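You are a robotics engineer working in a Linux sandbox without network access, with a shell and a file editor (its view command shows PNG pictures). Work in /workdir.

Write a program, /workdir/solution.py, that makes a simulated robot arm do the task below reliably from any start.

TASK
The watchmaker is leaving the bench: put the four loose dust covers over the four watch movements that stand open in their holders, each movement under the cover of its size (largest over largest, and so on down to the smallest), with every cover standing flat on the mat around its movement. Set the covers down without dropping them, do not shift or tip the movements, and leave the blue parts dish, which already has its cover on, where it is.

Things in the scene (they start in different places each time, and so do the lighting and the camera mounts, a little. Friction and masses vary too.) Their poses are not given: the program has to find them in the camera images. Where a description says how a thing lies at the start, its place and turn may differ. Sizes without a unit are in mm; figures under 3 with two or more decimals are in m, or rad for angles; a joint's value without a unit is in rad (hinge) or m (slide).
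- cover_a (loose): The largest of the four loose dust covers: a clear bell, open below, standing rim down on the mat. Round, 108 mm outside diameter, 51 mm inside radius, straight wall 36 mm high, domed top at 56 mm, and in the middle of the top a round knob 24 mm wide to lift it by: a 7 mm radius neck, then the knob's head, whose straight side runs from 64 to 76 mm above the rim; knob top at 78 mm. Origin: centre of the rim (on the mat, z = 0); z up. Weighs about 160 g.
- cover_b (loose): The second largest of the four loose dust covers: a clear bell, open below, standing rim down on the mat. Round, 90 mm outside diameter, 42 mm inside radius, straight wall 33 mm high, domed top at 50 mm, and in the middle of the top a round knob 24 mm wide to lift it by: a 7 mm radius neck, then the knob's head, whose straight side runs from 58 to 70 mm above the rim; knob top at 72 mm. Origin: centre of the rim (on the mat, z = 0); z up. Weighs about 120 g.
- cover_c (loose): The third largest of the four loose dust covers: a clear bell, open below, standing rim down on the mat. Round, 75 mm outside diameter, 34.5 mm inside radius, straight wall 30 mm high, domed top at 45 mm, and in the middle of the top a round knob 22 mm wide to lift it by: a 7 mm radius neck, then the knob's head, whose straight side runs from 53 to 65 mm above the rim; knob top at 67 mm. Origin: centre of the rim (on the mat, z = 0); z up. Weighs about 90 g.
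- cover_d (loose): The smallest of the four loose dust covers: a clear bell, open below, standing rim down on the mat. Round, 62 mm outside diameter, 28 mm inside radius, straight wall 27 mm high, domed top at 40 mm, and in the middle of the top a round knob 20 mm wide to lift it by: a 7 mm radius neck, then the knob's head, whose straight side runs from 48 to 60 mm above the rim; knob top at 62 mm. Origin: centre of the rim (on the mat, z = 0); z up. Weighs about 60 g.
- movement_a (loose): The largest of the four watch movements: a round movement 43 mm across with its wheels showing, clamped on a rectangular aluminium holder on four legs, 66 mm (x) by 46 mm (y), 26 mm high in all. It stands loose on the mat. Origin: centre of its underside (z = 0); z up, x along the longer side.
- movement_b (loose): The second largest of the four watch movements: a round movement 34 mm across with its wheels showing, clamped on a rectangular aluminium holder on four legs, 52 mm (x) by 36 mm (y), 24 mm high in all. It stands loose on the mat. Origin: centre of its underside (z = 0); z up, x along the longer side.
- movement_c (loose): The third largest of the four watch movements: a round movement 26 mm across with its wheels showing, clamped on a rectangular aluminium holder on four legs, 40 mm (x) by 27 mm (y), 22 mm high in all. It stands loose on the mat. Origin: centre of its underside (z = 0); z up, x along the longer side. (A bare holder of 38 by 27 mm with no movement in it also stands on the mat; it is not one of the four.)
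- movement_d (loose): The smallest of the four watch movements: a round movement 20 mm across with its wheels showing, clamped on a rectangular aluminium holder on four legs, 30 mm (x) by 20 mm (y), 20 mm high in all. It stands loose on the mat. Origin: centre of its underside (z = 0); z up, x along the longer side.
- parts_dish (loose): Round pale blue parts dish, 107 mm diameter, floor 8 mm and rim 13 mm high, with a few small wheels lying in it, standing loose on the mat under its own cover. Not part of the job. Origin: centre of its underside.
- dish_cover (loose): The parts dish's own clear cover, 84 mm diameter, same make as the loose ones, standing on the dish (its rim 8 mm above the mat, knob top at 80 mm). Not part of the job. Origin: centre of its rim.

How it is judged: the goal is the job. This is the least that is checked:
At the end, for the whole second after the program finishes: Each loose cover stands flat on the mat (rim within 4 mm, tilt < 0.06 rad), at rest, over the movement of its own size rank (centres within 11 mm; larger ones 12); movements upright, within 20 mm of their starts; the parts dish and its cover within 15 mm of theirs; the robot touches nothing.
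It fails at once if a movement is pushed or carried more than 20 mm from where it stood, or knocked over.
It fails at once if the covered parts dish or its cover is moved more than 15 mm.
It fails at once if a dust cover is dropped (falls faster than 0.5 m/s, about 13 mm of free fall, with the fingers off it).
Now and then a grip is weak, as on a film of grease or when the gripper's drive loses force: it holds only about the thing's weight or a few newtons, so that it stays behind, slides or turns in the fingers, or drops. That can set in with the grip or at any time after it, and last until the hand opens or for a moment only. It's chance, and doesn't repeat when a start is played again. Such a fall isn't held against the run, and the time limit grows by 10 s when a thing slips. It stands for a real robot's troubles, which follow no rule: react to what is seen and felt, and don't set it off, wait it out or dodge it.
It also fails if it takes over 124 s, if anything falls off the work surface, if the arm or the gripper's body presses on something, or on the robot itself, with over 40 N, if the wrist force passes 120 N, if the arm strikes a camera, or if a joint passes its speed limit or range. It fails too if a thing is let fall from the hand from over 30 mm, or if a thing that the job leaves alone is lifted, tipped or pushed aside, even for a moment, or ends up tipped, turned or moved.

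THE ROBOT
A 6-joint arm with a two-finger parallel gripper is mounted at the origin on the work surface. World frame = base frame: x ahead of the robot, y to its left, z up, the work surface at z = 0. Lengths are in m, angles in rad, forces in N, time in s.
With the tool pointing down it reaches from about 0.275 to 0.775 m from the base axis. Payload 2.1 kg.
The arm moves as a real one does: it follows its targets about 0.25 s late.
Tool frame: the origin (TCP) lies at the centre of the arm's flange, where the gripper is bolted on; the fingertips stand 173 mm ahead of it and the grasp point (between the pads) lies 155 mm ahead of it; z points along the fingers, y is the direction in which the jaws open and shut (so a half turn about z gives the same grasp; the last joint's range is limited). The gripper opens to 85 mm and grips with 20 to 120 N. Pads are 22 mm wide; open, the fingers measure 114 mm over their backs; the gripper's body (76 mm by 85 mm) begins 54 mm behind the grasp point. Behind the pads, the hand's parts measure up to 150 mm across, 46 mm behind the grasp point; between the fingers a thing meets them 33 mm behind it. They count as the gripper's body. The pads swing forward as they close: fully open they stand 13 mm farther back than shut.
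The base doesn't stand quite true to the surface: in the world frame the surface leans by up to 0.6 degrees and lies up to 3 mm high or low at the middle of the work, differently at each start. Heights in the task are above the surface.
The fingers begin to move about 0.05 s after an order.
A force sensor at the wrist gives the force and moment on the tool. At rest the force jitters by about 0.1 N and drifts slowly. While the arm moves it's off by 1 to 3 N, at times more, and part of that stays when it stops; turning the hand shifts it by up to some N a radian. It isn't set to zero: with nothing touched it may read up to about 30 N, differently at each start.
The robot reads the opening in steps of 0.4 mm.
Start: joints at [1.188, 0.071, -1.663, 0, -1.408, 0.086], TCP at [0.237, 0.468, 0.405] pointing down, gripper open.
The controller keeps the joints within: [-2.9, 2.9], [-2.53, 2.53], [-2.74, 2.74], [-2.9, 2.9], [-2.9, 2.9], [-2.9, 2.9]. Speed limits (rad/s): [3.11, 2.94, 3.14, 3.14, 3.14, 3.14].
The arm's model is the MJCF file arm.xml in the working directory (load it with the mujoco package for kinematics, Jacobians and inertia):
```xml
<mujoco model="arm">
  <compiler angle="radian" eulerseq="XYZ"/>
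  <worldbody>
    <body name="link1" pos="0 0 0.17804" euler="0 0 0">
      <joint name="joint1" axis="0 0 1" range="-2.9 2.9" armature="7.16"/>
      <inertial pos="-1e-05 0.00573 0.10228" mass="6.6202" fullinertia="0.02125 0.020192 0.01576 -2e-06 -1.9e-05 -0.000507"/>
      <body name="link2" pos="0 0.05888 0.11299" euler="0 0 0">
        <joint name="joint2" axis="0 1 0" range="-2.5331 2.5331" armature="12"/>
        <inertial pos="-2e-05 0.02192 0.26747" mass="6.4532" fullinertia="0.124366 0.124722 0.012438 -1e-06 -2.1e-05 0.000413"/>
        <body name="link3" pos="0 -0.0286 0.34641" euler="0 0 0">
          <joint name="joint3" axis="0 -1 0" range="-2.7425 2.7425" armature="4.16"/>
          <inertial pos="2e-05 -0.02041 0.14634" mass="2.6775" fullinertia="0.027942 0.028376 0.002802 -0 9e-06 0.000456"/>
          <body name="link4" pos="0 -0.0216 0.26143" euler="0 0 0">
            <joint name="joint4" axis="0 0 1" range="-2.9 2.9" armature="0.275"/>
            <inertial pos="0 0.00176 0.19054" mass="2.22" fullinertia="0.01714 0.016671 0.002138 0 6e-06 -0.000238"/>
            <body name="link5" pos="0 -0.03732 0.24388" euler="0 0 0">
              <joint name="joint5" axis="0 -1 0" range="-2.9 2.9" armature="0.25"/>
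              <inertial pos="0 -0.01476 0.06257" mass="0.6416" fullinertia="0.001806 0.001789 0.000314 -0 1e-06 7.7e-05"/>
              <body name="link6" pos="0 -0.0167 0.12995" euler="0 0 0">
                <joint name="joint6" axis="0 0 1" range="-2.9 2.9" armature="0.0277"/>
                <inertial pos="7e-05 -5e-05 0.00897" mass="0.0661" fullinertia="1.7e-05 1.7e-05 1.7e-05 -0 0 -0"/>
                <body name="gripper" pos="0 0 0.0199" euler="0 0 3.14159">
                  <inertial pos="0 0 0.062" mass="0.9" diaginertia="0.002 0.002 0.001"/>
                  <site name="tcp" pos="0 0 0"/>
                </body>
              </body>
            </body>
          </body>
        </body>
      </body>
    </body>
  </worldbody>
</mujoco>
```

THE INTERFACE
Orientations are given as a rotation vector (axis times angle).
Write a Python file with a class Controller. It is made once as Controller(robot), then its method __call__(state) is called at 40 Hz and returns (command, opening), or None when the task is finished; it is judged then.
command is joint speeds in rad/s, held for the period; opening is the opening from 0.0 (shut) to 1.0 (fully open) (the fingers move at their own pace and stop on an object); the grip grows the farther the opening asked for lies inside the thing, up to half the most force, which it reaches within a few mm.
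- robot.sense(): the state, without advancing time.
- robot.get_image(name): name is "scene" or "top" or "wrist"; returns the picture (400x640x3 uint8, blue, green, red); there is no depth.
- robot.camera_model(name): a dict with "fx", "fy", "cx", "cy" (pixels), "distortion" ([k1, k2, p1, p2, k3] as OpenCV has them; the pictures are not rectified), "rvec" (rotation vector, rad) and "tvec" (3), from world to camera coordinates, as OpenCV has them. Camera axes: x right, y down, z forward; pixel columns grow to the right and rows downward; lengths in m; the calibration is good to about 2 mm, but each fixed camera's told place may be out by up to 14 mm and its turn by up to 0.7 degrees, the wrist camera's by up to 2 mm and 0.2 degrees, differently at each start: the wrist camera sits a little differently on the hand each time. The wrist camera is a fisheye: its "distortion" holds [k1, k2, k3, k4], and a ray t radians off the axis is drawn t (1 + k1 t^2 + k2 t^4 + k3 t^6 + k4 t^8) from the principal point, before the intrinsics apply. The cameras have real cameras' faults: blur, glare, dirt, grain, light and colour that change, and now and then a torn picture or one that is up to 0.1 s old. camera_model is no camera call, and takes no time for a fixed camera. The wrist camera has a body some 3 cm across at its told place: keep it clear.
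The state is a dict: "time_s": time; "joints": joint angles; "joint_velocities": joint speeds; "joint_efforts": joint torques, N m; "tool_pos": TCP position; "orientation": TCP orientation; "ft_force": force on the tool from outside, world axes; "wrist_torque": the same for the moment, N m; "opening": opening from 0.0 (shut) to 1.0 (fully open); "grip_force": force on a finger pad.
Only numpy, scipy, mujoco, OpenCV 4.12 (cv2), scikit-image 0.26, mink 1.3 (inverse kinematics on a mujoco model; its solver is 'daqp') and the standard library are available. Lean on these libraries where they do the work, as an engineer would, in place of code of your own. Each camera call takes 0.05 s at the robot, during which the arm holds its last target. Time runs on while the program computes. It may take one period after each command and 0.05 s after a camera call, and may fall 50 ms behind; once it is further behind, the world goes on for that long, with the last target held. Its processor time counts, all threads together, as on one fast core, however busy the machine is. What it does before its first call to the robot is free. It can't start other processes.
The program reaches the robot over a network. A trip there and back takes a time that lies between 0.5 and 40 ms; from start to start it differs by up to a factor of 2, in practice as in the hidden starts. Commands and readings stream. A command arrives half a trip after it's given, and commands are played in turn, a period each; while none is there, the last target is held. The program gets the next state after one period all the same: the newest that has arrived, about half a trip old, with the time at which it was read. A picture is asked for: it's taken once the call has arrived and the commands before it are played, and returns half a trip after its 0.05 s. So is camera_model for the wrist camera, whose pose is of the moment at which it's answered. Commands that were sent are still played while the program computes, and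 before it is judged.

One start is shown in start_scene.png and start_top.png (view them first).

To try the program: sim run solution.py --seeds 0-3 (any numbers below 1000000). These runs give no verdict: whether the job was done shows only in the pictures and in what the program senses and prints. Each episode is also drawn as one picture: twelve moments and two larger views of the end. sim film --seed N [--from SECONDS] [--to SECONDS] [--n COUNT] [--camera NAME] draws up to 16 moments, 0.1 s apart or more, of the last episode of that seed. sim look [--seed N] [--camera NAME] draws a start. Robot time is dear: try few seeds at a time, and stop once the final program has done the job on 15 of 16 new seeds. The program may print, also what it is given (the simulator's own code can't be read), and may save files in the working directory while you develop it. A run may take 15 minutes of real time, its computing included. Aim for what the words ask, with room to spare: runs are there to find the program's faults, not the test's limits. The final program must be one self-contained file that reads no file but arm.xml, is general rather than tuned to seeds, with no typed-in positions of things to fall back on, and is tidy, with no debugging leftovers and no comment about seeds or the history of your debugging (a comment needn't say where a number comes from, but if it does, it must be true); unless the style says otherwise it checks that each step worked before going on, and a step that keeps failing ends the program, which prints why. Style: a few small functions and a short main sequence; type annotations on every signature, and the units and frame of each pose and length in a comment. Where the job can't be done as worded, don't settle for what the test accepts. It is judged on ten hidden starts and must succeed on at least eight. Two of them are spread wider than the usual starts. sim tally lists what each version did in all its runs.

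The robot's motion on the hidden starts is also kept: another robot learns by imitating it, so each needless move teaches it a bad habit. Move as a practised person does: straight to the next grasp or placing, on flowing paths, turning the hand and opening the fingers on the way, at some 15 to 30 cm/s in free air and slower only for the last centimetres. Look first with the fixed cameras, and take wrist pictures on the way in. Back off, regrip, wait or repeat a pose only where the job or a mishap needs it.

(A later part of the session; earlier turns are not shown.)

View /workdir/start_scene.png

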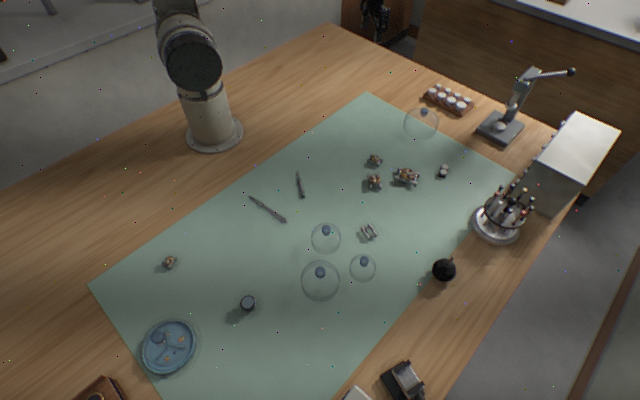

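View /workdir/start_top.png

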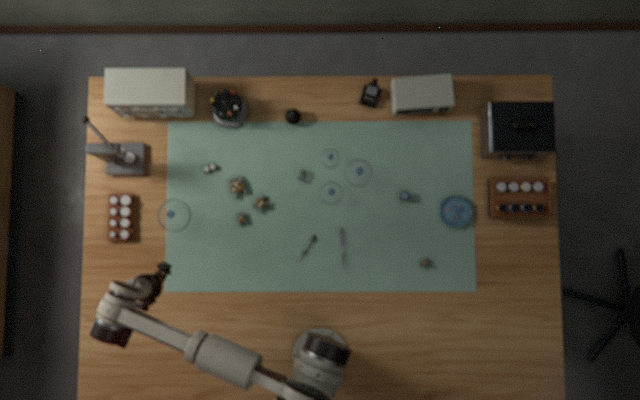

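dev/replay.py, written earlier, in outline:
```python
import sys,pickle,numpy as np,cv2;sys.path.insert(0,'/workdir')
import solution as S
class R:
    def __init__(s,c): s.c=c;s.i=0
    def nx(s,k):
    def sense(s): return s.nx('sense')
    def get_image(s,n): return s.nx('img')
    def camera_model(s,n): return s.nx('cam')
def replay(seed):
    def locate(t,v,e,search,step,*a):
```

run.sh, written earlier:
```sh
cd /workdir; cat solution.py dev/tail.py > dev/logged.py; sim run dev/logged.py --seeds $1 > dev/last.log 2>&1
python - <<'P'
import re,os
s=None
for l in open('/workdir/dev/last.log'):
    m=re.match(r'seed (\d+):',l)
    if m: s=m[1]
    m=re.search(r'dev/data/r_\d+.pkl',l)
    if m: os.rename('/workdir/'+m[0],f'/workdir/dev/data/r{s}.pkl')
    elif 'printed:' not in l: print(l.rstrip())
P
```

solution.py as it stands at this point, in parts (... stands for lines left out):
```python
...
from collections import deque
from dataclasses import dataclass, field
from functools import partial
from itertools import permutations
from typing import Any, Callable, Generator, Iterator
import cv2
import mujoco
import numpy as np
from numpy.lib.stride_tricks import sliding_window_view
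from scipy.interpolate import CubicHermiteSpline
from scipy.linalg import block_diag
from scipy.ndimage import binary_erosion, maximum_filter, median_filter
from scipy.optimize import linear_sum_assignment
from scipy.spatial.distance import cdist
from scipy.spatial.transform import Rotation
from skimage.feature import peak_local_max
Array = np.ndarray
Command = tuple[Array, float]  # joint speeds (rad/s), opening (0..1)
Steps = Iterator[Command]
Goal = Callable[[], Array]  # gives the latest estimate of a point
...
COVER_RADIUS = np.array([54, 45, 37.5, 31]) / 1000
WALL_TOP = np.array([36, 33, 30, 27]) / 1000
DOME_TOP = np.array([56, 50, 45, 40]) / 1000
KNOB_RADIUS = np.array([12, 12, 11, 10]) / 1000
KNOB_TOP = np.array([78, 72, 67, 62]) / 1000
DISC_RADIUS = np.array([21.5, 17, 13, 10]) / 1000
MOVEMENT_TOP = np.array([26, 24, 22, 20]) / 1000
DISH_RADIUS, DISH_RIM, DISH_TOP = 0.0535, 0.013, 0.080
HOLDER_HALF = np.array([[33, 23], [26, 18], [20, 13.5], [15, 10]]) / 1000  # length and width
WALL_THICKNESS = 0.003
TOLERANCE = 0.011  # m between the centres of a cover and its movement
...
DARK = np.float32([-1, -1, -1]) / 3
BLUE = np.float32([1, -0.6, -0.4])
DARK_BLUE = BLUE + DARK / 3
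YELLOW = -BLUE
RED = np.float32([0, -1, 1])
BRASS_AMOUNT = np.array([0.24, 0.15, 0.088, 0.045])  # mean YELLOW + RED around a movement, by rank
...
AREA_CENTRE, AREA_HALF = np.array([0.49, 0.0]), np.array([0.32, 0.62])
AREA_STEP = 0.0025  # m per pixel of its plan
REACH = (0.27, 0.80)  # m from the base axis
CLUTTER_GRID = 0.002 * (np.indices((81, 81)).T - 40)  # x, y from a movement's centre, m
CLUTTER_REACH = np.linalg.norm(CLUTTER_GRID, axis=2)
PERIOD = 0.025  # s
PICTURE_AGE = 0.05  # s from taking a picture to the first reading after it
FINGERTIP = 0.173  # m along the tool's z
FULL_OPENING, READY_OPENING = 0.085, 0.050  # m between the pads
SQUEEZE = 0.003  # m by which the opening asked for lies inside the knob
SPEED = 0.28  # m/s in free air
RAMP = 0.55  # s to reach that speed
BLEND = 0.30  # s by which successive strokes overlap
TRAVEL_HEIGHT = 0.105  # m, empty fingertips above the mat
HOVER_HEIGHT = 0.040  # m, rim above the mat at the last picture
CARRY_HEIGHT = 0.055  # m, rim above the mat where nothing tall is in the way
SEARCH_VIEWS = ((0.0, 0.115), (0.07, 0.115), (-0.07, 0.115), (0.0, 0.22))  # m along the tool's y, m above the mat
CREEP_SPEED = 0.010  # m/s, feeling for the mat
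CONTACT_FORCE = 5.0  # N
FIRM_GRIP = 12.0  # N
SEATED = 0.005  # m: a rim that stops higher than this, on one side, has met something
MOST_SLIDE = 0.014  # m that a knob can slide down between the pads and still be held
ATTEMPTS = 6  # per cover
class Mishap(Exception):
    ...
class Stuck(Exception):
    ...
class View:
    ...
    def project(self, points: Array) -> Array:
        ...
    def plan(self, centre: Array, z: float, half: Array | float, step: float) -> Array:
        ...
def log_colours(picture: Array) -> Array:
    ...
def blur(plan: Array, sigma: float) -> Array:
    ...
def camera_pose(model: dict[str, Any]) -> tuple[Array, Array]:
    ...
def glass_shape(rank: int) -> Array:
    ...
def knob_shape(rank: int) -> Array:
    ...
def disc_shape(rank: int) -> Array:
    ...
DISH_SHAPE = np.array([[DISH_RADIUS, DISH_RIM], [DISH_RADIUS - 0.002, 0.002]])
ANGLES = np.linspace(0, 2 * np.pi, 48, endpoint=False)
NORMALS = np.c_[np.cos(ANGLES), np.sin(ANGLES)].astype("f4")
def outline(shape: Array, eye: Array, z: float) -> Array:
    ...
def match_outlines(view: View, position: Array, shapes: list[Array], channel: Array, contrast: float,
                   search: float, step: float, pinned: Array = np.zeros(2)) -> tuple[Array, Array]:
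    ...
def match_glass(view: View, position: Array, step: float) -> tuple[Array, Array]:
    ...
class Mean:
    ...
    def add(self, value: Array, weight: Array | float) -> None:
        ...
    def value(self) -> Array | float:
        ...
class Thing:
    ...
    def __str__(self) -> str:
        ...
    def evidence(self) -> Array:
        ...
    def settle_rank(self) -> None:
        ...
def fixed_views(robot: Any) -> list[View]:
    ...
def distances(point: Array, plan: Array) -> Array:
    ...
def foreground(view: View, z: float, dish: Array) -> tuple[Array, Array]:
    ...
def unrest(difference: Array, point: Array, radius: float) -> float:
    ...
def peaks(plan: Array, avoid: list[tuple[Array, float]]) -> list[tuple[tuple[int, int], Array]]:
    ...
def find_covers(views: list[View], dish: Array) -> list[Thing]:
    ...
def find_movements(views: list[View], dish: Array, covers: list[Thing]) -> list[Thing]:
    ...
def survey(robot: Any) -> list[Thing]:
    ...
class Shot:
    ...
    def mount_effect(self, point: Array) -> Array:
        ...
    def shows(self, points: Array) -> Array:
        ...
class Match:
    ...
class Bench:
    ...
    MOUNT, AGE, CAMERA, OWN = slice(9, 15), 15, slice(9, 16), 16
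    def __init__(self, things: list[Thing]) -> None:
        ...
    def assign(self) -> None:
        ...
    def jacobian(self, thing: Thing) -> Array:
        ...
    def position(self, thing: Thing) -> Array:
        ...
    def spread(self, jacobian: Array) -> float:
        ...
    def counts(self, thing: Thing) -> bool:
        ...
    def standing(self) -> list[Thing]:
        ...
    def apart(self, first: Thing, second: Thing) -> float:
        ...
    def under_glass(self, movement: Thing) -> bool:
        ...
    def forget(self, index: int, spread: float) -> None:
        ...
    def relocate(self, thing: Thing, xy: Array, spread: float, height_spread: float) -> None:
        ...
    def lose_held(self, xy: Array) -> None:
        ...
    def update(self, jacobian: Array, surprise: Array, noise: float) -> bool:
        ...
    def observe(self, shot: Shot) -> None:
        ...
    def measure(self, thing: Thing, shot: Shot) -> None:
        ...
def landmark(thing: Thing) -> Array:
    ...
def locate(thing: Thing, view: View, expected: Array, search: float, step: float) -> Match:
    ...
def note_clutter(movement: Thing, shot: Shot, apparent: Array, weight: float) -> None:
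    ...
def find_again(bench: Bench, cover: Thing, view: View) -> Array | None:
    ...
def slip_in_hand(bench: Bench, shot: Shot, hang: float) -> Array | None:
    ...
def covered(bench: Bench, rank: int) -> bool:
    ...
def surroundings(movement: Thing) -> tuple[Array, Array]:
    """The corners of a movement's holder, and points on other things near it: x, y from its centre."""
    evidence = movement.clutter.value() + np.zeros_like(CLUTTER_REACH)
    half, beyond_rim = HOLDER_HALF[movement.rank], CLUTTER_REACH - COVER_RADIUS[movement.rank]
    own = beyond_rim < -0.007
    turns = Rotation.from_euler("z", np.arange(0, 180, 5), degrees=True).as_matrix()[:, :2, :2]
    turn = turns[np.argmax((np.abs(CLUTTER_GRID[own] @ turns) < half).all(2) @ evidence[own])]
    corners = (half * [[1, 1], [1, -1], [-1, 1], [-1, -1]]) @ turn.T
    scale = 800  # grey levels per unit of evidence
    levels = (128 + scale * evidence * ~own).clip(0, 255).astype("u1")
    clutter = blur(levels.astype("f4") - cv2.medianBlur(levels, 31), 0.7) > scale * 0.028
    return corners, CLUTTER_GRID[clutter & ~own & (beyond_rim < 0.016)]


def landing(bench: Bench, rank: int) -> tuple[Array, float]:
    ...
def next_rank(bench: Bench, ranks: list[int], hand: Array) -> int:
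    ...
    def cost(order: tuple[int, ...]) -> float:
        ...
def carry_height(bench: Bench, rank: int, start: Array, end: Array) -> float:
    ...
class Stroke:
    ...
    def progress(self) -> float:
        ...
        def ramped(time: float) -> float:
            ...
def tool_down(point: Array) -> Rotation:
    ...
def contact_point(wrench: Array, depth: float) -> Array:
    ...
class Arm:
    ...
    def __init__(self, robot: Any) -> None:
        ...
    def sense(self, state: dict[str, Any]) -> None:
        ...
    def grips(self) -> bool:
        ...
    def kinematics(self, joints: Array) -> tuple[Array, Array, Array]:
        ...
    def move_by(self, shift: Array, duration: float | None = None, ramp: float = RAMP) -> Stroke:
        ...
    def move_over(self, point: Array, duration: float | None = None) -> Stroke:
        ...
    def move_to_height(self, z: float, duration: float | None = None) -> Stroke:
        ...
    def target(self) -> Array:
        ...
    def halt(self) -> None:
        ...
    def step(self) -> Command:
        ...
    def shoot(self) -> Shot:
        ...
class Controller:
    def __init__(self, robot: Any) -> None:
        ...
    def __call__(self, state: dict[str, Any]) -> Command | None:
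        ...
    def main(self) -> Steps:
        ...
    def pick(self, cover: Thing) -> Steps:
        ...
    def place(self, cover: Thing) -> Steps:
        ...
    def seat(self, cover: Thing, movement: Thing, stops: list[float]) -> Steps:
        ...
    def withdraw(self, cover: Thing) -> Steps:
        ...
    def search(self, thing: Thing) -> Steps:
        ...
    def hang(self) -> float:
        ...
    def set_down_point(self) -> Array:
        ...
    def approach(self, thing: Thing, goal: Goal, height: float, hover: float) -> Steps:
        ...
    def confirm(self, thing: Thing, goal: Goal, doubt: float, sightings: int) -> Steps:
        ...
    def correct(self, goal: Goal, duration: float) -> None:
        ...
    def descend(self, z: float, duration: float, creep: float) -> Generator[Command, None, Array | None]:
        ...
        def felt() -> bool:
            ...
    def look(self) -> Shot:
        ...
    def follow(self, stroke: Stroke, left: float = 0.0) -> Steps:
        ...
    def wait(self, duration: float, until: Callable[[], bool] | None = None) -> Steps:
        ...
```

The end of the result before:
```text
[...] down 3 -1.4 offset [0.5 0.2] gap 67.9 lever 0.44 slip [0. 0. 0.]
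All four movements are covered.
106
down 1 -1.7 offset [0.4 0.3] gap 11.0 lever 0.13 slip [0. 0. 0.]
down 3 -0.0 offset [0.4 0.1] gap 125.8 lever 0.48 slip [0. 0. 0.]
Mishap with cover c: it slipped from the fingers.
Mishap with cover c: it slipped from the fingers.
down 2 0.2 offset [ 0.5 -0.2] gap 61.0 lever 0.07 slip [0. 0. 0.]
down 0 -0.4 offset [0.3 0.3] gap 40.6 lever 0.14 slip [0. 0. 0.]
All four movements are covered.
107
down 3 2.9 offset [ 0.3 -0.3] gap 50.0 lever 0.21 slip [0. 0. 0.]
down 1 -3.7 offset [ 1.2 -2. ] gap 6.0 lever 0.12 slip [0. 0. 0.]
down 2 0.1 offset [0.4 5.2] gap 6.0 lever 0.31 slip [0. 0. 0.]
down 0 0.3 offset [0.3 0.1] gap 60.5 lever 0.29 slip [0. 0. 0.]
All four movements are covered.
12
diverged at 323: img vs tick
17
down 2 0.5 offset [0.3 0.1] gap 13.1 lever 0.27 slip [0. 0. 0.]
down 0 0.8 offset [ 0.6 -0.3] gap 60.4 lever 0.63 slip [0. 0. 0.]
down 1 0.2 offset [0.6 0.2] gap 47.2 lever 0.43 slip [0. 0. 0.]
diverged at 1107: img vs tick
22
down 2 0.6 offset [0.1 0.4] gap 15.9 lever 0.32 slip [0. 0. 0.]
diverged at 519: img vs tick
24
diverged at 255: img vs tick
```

```bash
cd /workdir && python dev/k.py 101 102 104 >/dev/null; python dev/replay.py 103 | tail -30; python dev/k.py 101 102 104 >/dev/null
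```

View /workdir/m.png

```text
t 0.725 tip [0.24 0.47 0.23] v [ 0.  0. -0.]
   movement1 d=0.40 search 50 step 1.2 None [ 0.22 -0.03  0.03  0.17  0.  ] abs None
   cover   3 d=0.46 search 50 step 1.5 [ -8.15 -24.02] [-0.29 -0.24  0.07  0.47  2.29] abs [476.85 370.98]
   movement3 d=0.51 search 28 step 1.5 None [-0.42 -0.4  -0.41 -0.31  0.  ] abs None
   -> age 0.03687623970059143 plane [ 0.08 -0.    0.28] mount [ 0.09 -0.01  0.02] 31ms
t 1.3333 tip [0.27 0.46 0.22] v [ 0.15 -0.06 -0.09]
   movement0 d=0.38 search 33 step 1.1 [12.67 19.14] [ 0.23 -0.06 -0.    0.19  0.  ] abs [420.14 514.94]
   cover   3 d=0.44 search 17 step 1.4 [-3.49 -8.19] [-0.34 -0.33  0.01  0.48  2.01] abs [477.14 370.36]
   movement3 d=0.49 search 25 step 1.5 None [-0.44 -0.44 -0.48 -0.42  0.  ] abs None
   -> age 0.07992120802333849 plane [ 0.35 -0.1   1.41] mount [ 0.07 -0.01  0.09] 26ms
t 2.0667 tip [0.42 0.39 0.13] v [ 0.24 -0.1  -0.13]
   movement0 d=0.29 search 37 step 0.9 [ 4.71 -2.45] [ 0.21 -0.11 -0.01 -0.01  0.  ] abs [423.35 512.43]
   cover   3 d=0.30 search 13 step 0.7 [-1.11 -5.1 ] [-0.25 -0.2  -0.07  0.48  0.  ] abs [480.59 368.82]
   movement3 d=0.34 search 24 step 1.2 None [-0.45 -0.44 -0.42 -0.38  0.  ] abs None
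   -> age 0.03239977603239159 plane [ 0.53 -0.17  2.12] mount [ 0.02 -0.14  0.13] 33ms
t 2.675 tip [0.48 0.37 0.09] v [ 0.02 -0.01 -0.07]
   cover   3 d=0.25 search 15 step 0.6 [ 2.39 -1.66] [-0.38 -0.35 -0.17  0.49  0.  ] abs [480.38 369.02]
   movement0 d=0.27 search 11 step 0.9 [-0.36 -1.28] [ 0.15 -0.21  0.01 -0.05  0.  ] abs [421.31 511.68]
   -> age -0.1276846971856483 plane [-0.01 -0.02  0.01] mount [-0.07 -0.22 -0.  ] 20ms
Mishap with cover d: it slipped from the fingers.
t 4.875 tip [0.48 0.37 0.11] v [ 0.   -0.    0.01]
   cover   3 d=0.26 search 50 step 1.2 [ 0.55 -1.95] [-0.31 -0.21 -0.13  0.49  0.  ] abs [479.6 366.2]
   movement0 d=0.29 search 9 step 0.9 [-1.03 -0.79] [ 0.17 -0.18  0.01 -0.03  0.  ] abs [420.75 511.61]
   movement2 d=0.43 search 28 step 1.5 [1.41 0.33] [-0.27  0.07  0.24  0.28  0.  ] abs [705.31 123.19]
   -> age -0.07387734389160315 plane [ 0.05 -0.04  0.28] mount [-0.09 -0.28  0.01] 28ms
t 5.4833 tip [0.48 0.37 0.09] v [-0.   -0.01 -0.1 ]
   cover   3 d=0.25 search 8 step 0.6 [0.01 0.17] [-0.34 -0.26 -0.2   0.49  0.  ] abs [479.65 366.43]
   movement0 d=0.28 search 10 step 0.9 [-0.28 -0.77] [ 0.14 -0.2   0.   -0.06  0.  ] abs [421.2 511.4]
   -> age -0.03923426326396712 plane [ 0.05 -0.04  0.28] mount [-0.1  -0.31  0.01] 20ms
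diverged at 347: tick vs img
```

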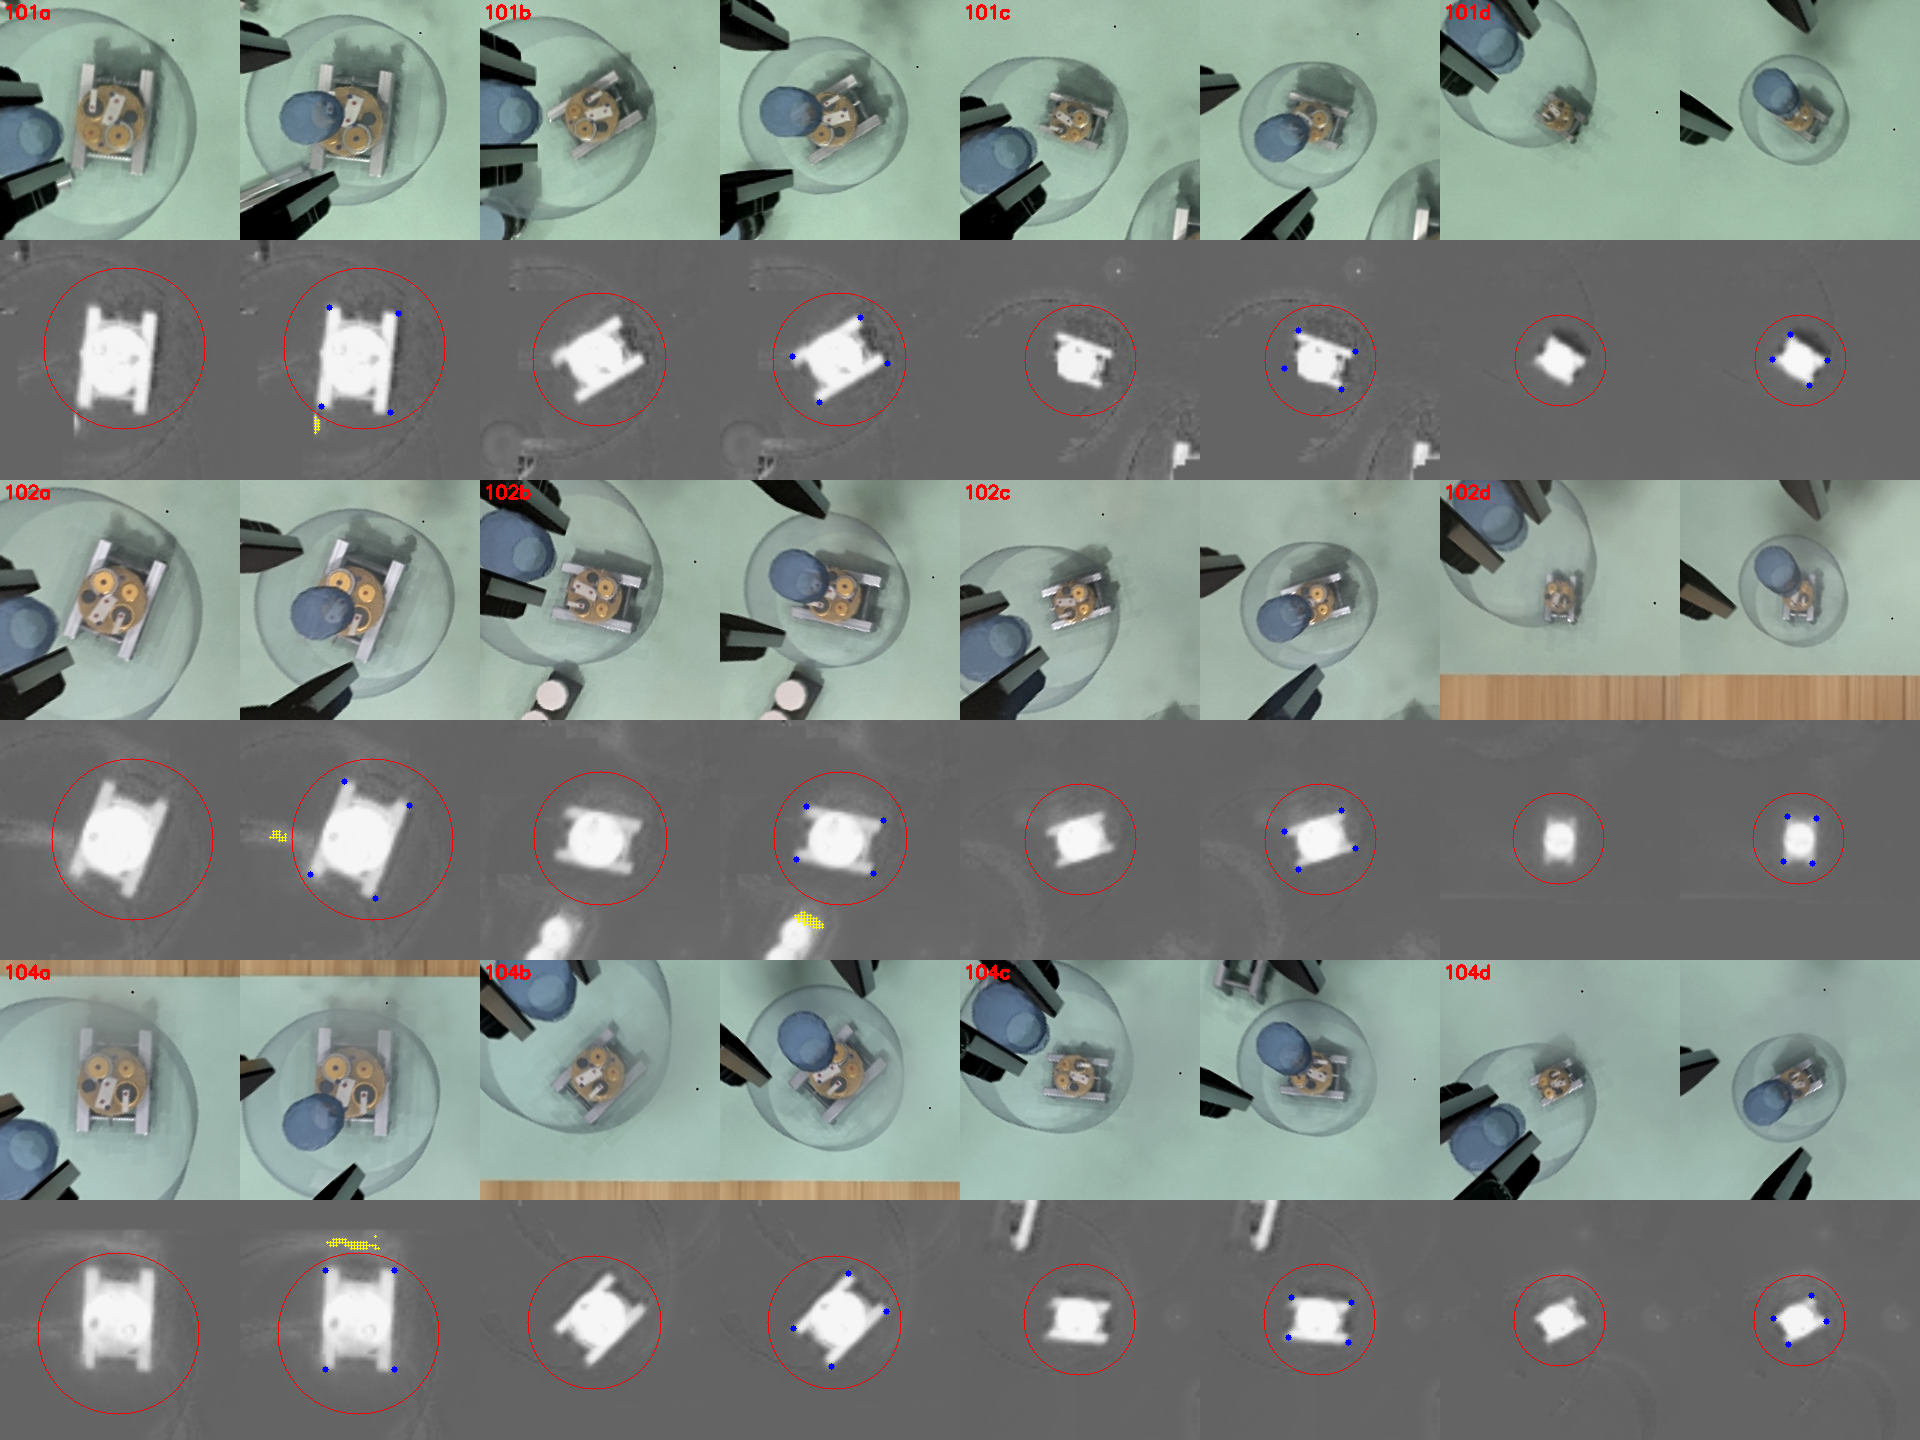

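```bash
cd /workdir && sed -i 's/scale \* 0.028/scale * 0.038/' solution.py && for s in 101 102 104; do python dev/replay.py $s | grep "down 0"; done; bash dev/run.sh 100,22,12 && python dev/k.py 100 22 12
```

View /workdir/m.png

```text
down 0 0.5 offset [ 3.3 -8.2] gap 2.6 lever 0.29 slip [0. 0. 0.]
down 0 -0.8 offset [0.3 7.8] gap 147.5 lever 0.33 slip [0. 0. 0.]
seed 100: ran (38.22 s, 0.17 s of it while the program computed)
  peaks (forces smoothed over 0.04 s; joint_speed as a share of its limit): {'wrist_N': 26.1, 'joint_speed': 0.23}
    down 3 0.8 offset [0.2 0.1] gap 86.5 lever 0.62 slip [0. 0. 0.]
    down 2 0.4 offset [ 0.1 -0.2] gap 38.6 lever 0.35 slip [0. 0. 0.]
    Mishap with cover b: it slipped from the fingers.
    down 1 0.3 offset [ 0.2 -0. ] gap 48.9 lever 0.13 slip [0. 0. 0.]
    down 0 0.8 offset [0.2 0.1] gap 158.2 lever 0.34 slip [0. 0. 0.]
    All four movements are covered.
seed 22: ran (34.22 s, 0.13 s of it while the program computed)
  peaks (forces smoothed over 0.04 s; joint_speed as a share of its limit): {'wrist_N': 21.62, 'joint_speed': 0.24}
    down 2 0.6 offset [0.2 0.1] gap 14.8 lever 0.36 slip [0. 0. 0.]
    down 0 -0.1 offset [ 6.7 -5.1] gap 3.7 lever 0.54 slip [0. 0. 0.]
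    down 1 0.1 offset [0.2 0. ] gap 48.7 lever 0.24 slip [0. 0. 0.]
    down 3 0.1 offset [-3.9 -3.6] gap 6.0 lever 0.78 slip [0. 0. 0.]
    All four movements are covered.
seed 12: ran (41.4 s, 0.22 s of it while the program computed)
  peaks (forces smoothed over 0.04 s; joint_speed as a share of its limit): {'wrist_N': 19.4, 'joint_speed': 0.31}
    down 3 -0.8 offset [0.1 0.1] gap 11.0 lever 0.63 slip [0. 0. 0.]
    down 2 -0.6 offset [0.2 0. ] gap 83.2 lever 0.3 slip [0. 0. 0.]
    down 0 20.3 offset [-0.2  1.5] gap 6.0 lever 0.94 slip [0. 0. 0.]
    Mishap with cover a: its rim met something above the mat.
    down 0 10.5 offset [-6.3 -2.9] gap 3.6 lever 1.24 slip [-4.7  0.   3.3]
    Mishap with cover a: its rim met something above the mat.
    down 0 0.9 offset [ 7.9 -2.7] gap 1.8 lever 0.28 slip [-6.7  0.   4.7]
    down 0 0.0 offset [ 8.6 -2.1] gap 1.8 lever 0.22 slip [0. 0. 0.]
    down 1 1.1 offset [-2.4 -7.6] gap 3.6 lever 0.68 slip [0. 0. 0.]
    All four movements are covered.
seed 12 drawn, picture: /workdir/pics/film_49_12.png
seed 22 drawn, picture: /workdir/pics/film_49_22.png
seed 100 drawn, picture: /workdir/pics/film_49_100.png
3 run
100 0 final offset [-0.01  0.11  0.14] fits [ 0.26 -0.05  0.04  0.1 ] votes [3.89 1.93 0.   0.  ]
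100 1 final offset [0.17 0.3  0.06] fits [-0.23  0.2  -0.04  0.01] votes [2.83 4.   2.35 0.  ]
100 2 final offset [ 0.39 -0.38  0.  ] fits [-0.28 -0.21  0.09 -0.07] votes [0.   3.19 3.87 0.25]
100 3 final offset [-0.68 -0.35 -0.07] fits [-0.37 -0.33 -0.13  0.22] votes [0.   0.   2.33 3.92]
22 0 final offset [ 6.45 -4.87  0.14] fits [ 0.25 -0.07  0.07  0.15] votes [3.97 3.12 0.   0.  ]
22 1 final offset [ 0.02 -0.11  0.08] fits [-0.22  0.3  -0.06  0.09] votes [2.84 4.   2.34 0.  ]
22 2 final offset [-0.64 -0.16  0.06] fits [-0.28 -0.21  0.27  0.03] votes [0.   2.03 3.98 1.94]
22 3 final offset [-3.   -3.91  0.02] fits [-0.37 -0.3  -0.07  0.28] votes [0.   0.   0.09 3.84]
12 0 final offset [ 9.15 -2.04  0.21] fits [ 0.3  -0.09  0.04  0.12] votes [3.99 2.58 0.   0.  ]
12 1 final offset [-2.48 -7.69  0.06] fits [-0.22  0.3  -0.09  0.06] votes [3.33 3.92 1.61 0.  ]
12 2 final offset [0.04 0.19 0.14] fits [-0.24 -0.16  0.25 -0.02] votes [0.   3.01 3.93 0.61]
12 3 final offset [-0.67  1.02  0.17] fits [-0.36 -0.31 -0.05  0.28] votes [0.   0.   1.79 3.99]
```

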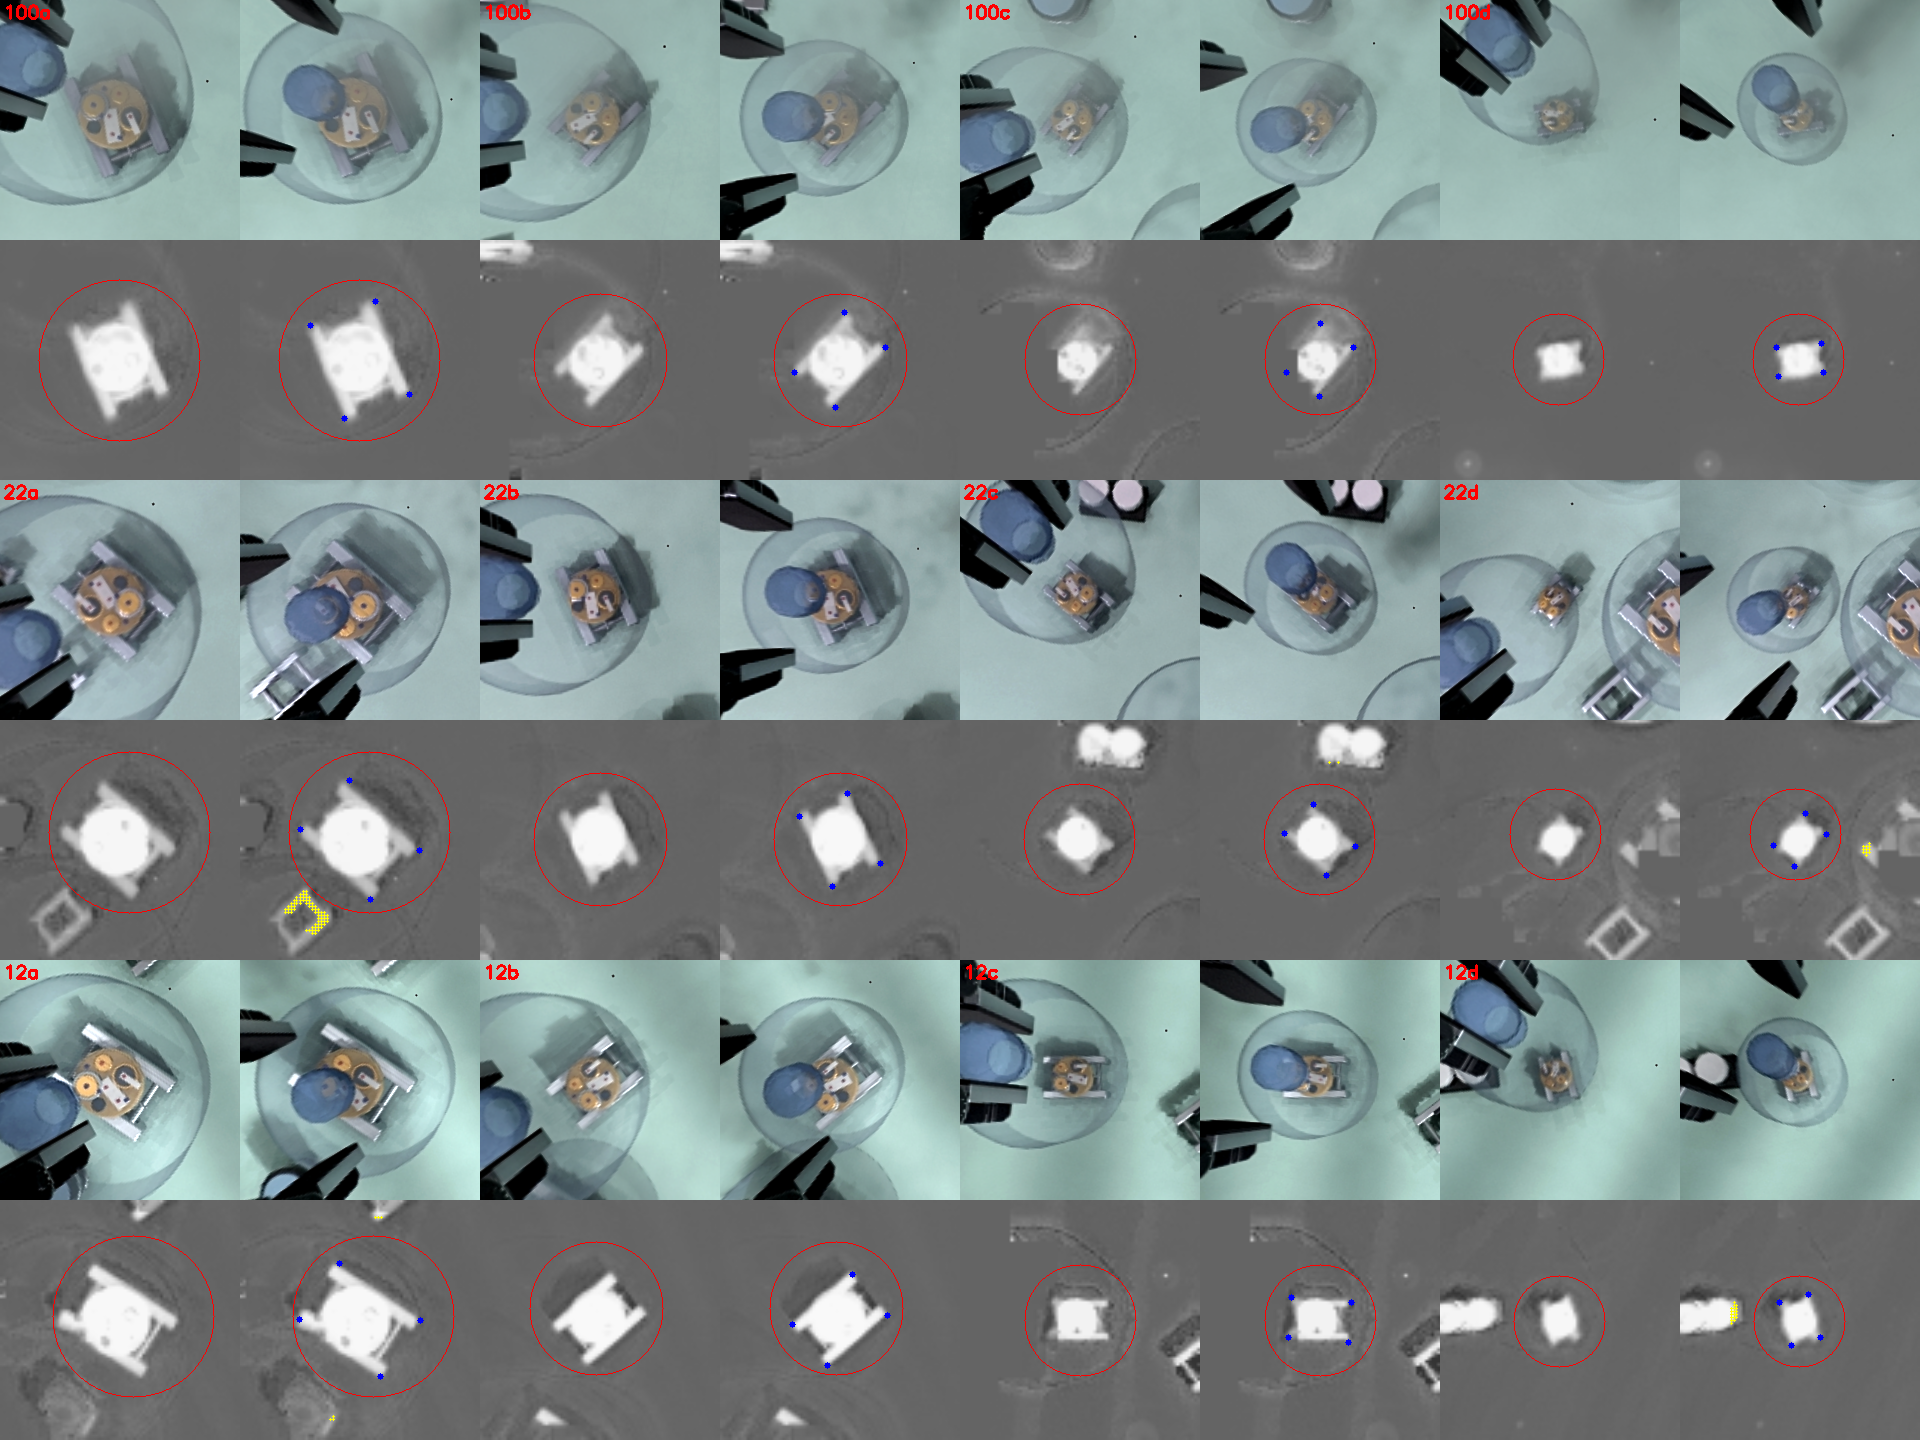

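```bash
cd /workdir && cat > dev/q.py <<'P'
from replay import *
import io,contextlib
rows=[]
for arg in sys.argv[1:]:
    seed,r=arg[:-1],'abcd'.index(arg[-1]);got=[];nc=S.note_clutter
    def f(m,shot,ap,w):
        old=m.clutter;m.clutter=S.Mean(weight=1e-6);nc(m,shot,ap,1.0);e=m.clutter.value();sh=m.clutter.weight;m.clutter=old
        nc(m,shot,ap,w);got.append((m,shot,ap,w,e,sh))
    S.note_clutter=f
    with contextlib.redirect_stdout(io.StringIO()): c=replay(seed)
    S.note_clutter=nc;m=c.bench.movements[r];g=[x for x in got if x[0] is m]
    g=[x for x in g if x[3]>.3][:7];a=[];b=[]
    for _,shot,ap,w,e,sh in g:
        im=np.exp(shot.view.plan(ap,ap[2]+.013,.08,.000667))-8;im=np.clip(im*160/np.median(im),0,255).astype('u1')[:240,:240].copy()
        cv2.putText(im,f'{arg} {w:.1f}',(3,18),0,.6,(0,0,255),2);a.append(im)
        k=cv2.cvtColor(np.clip(100+1000*e,0,255).astype('u1'),cv2.COLOR_GRAY2BGR);k[sh<.5]=(80,0,0);b.append(cv2.resize(k,(240,240)))
    z=[np.zeros((240,240,3),'u1')]*7
    rows+=[np.hstack((a+z)[:7]),np.hstack((b+z)[:7])]
cv2.imwrite('/workdir/m.png',np.vstack(rows))
P
python dev/q.py 12a 101a 104a
```

View /workdir/m.png

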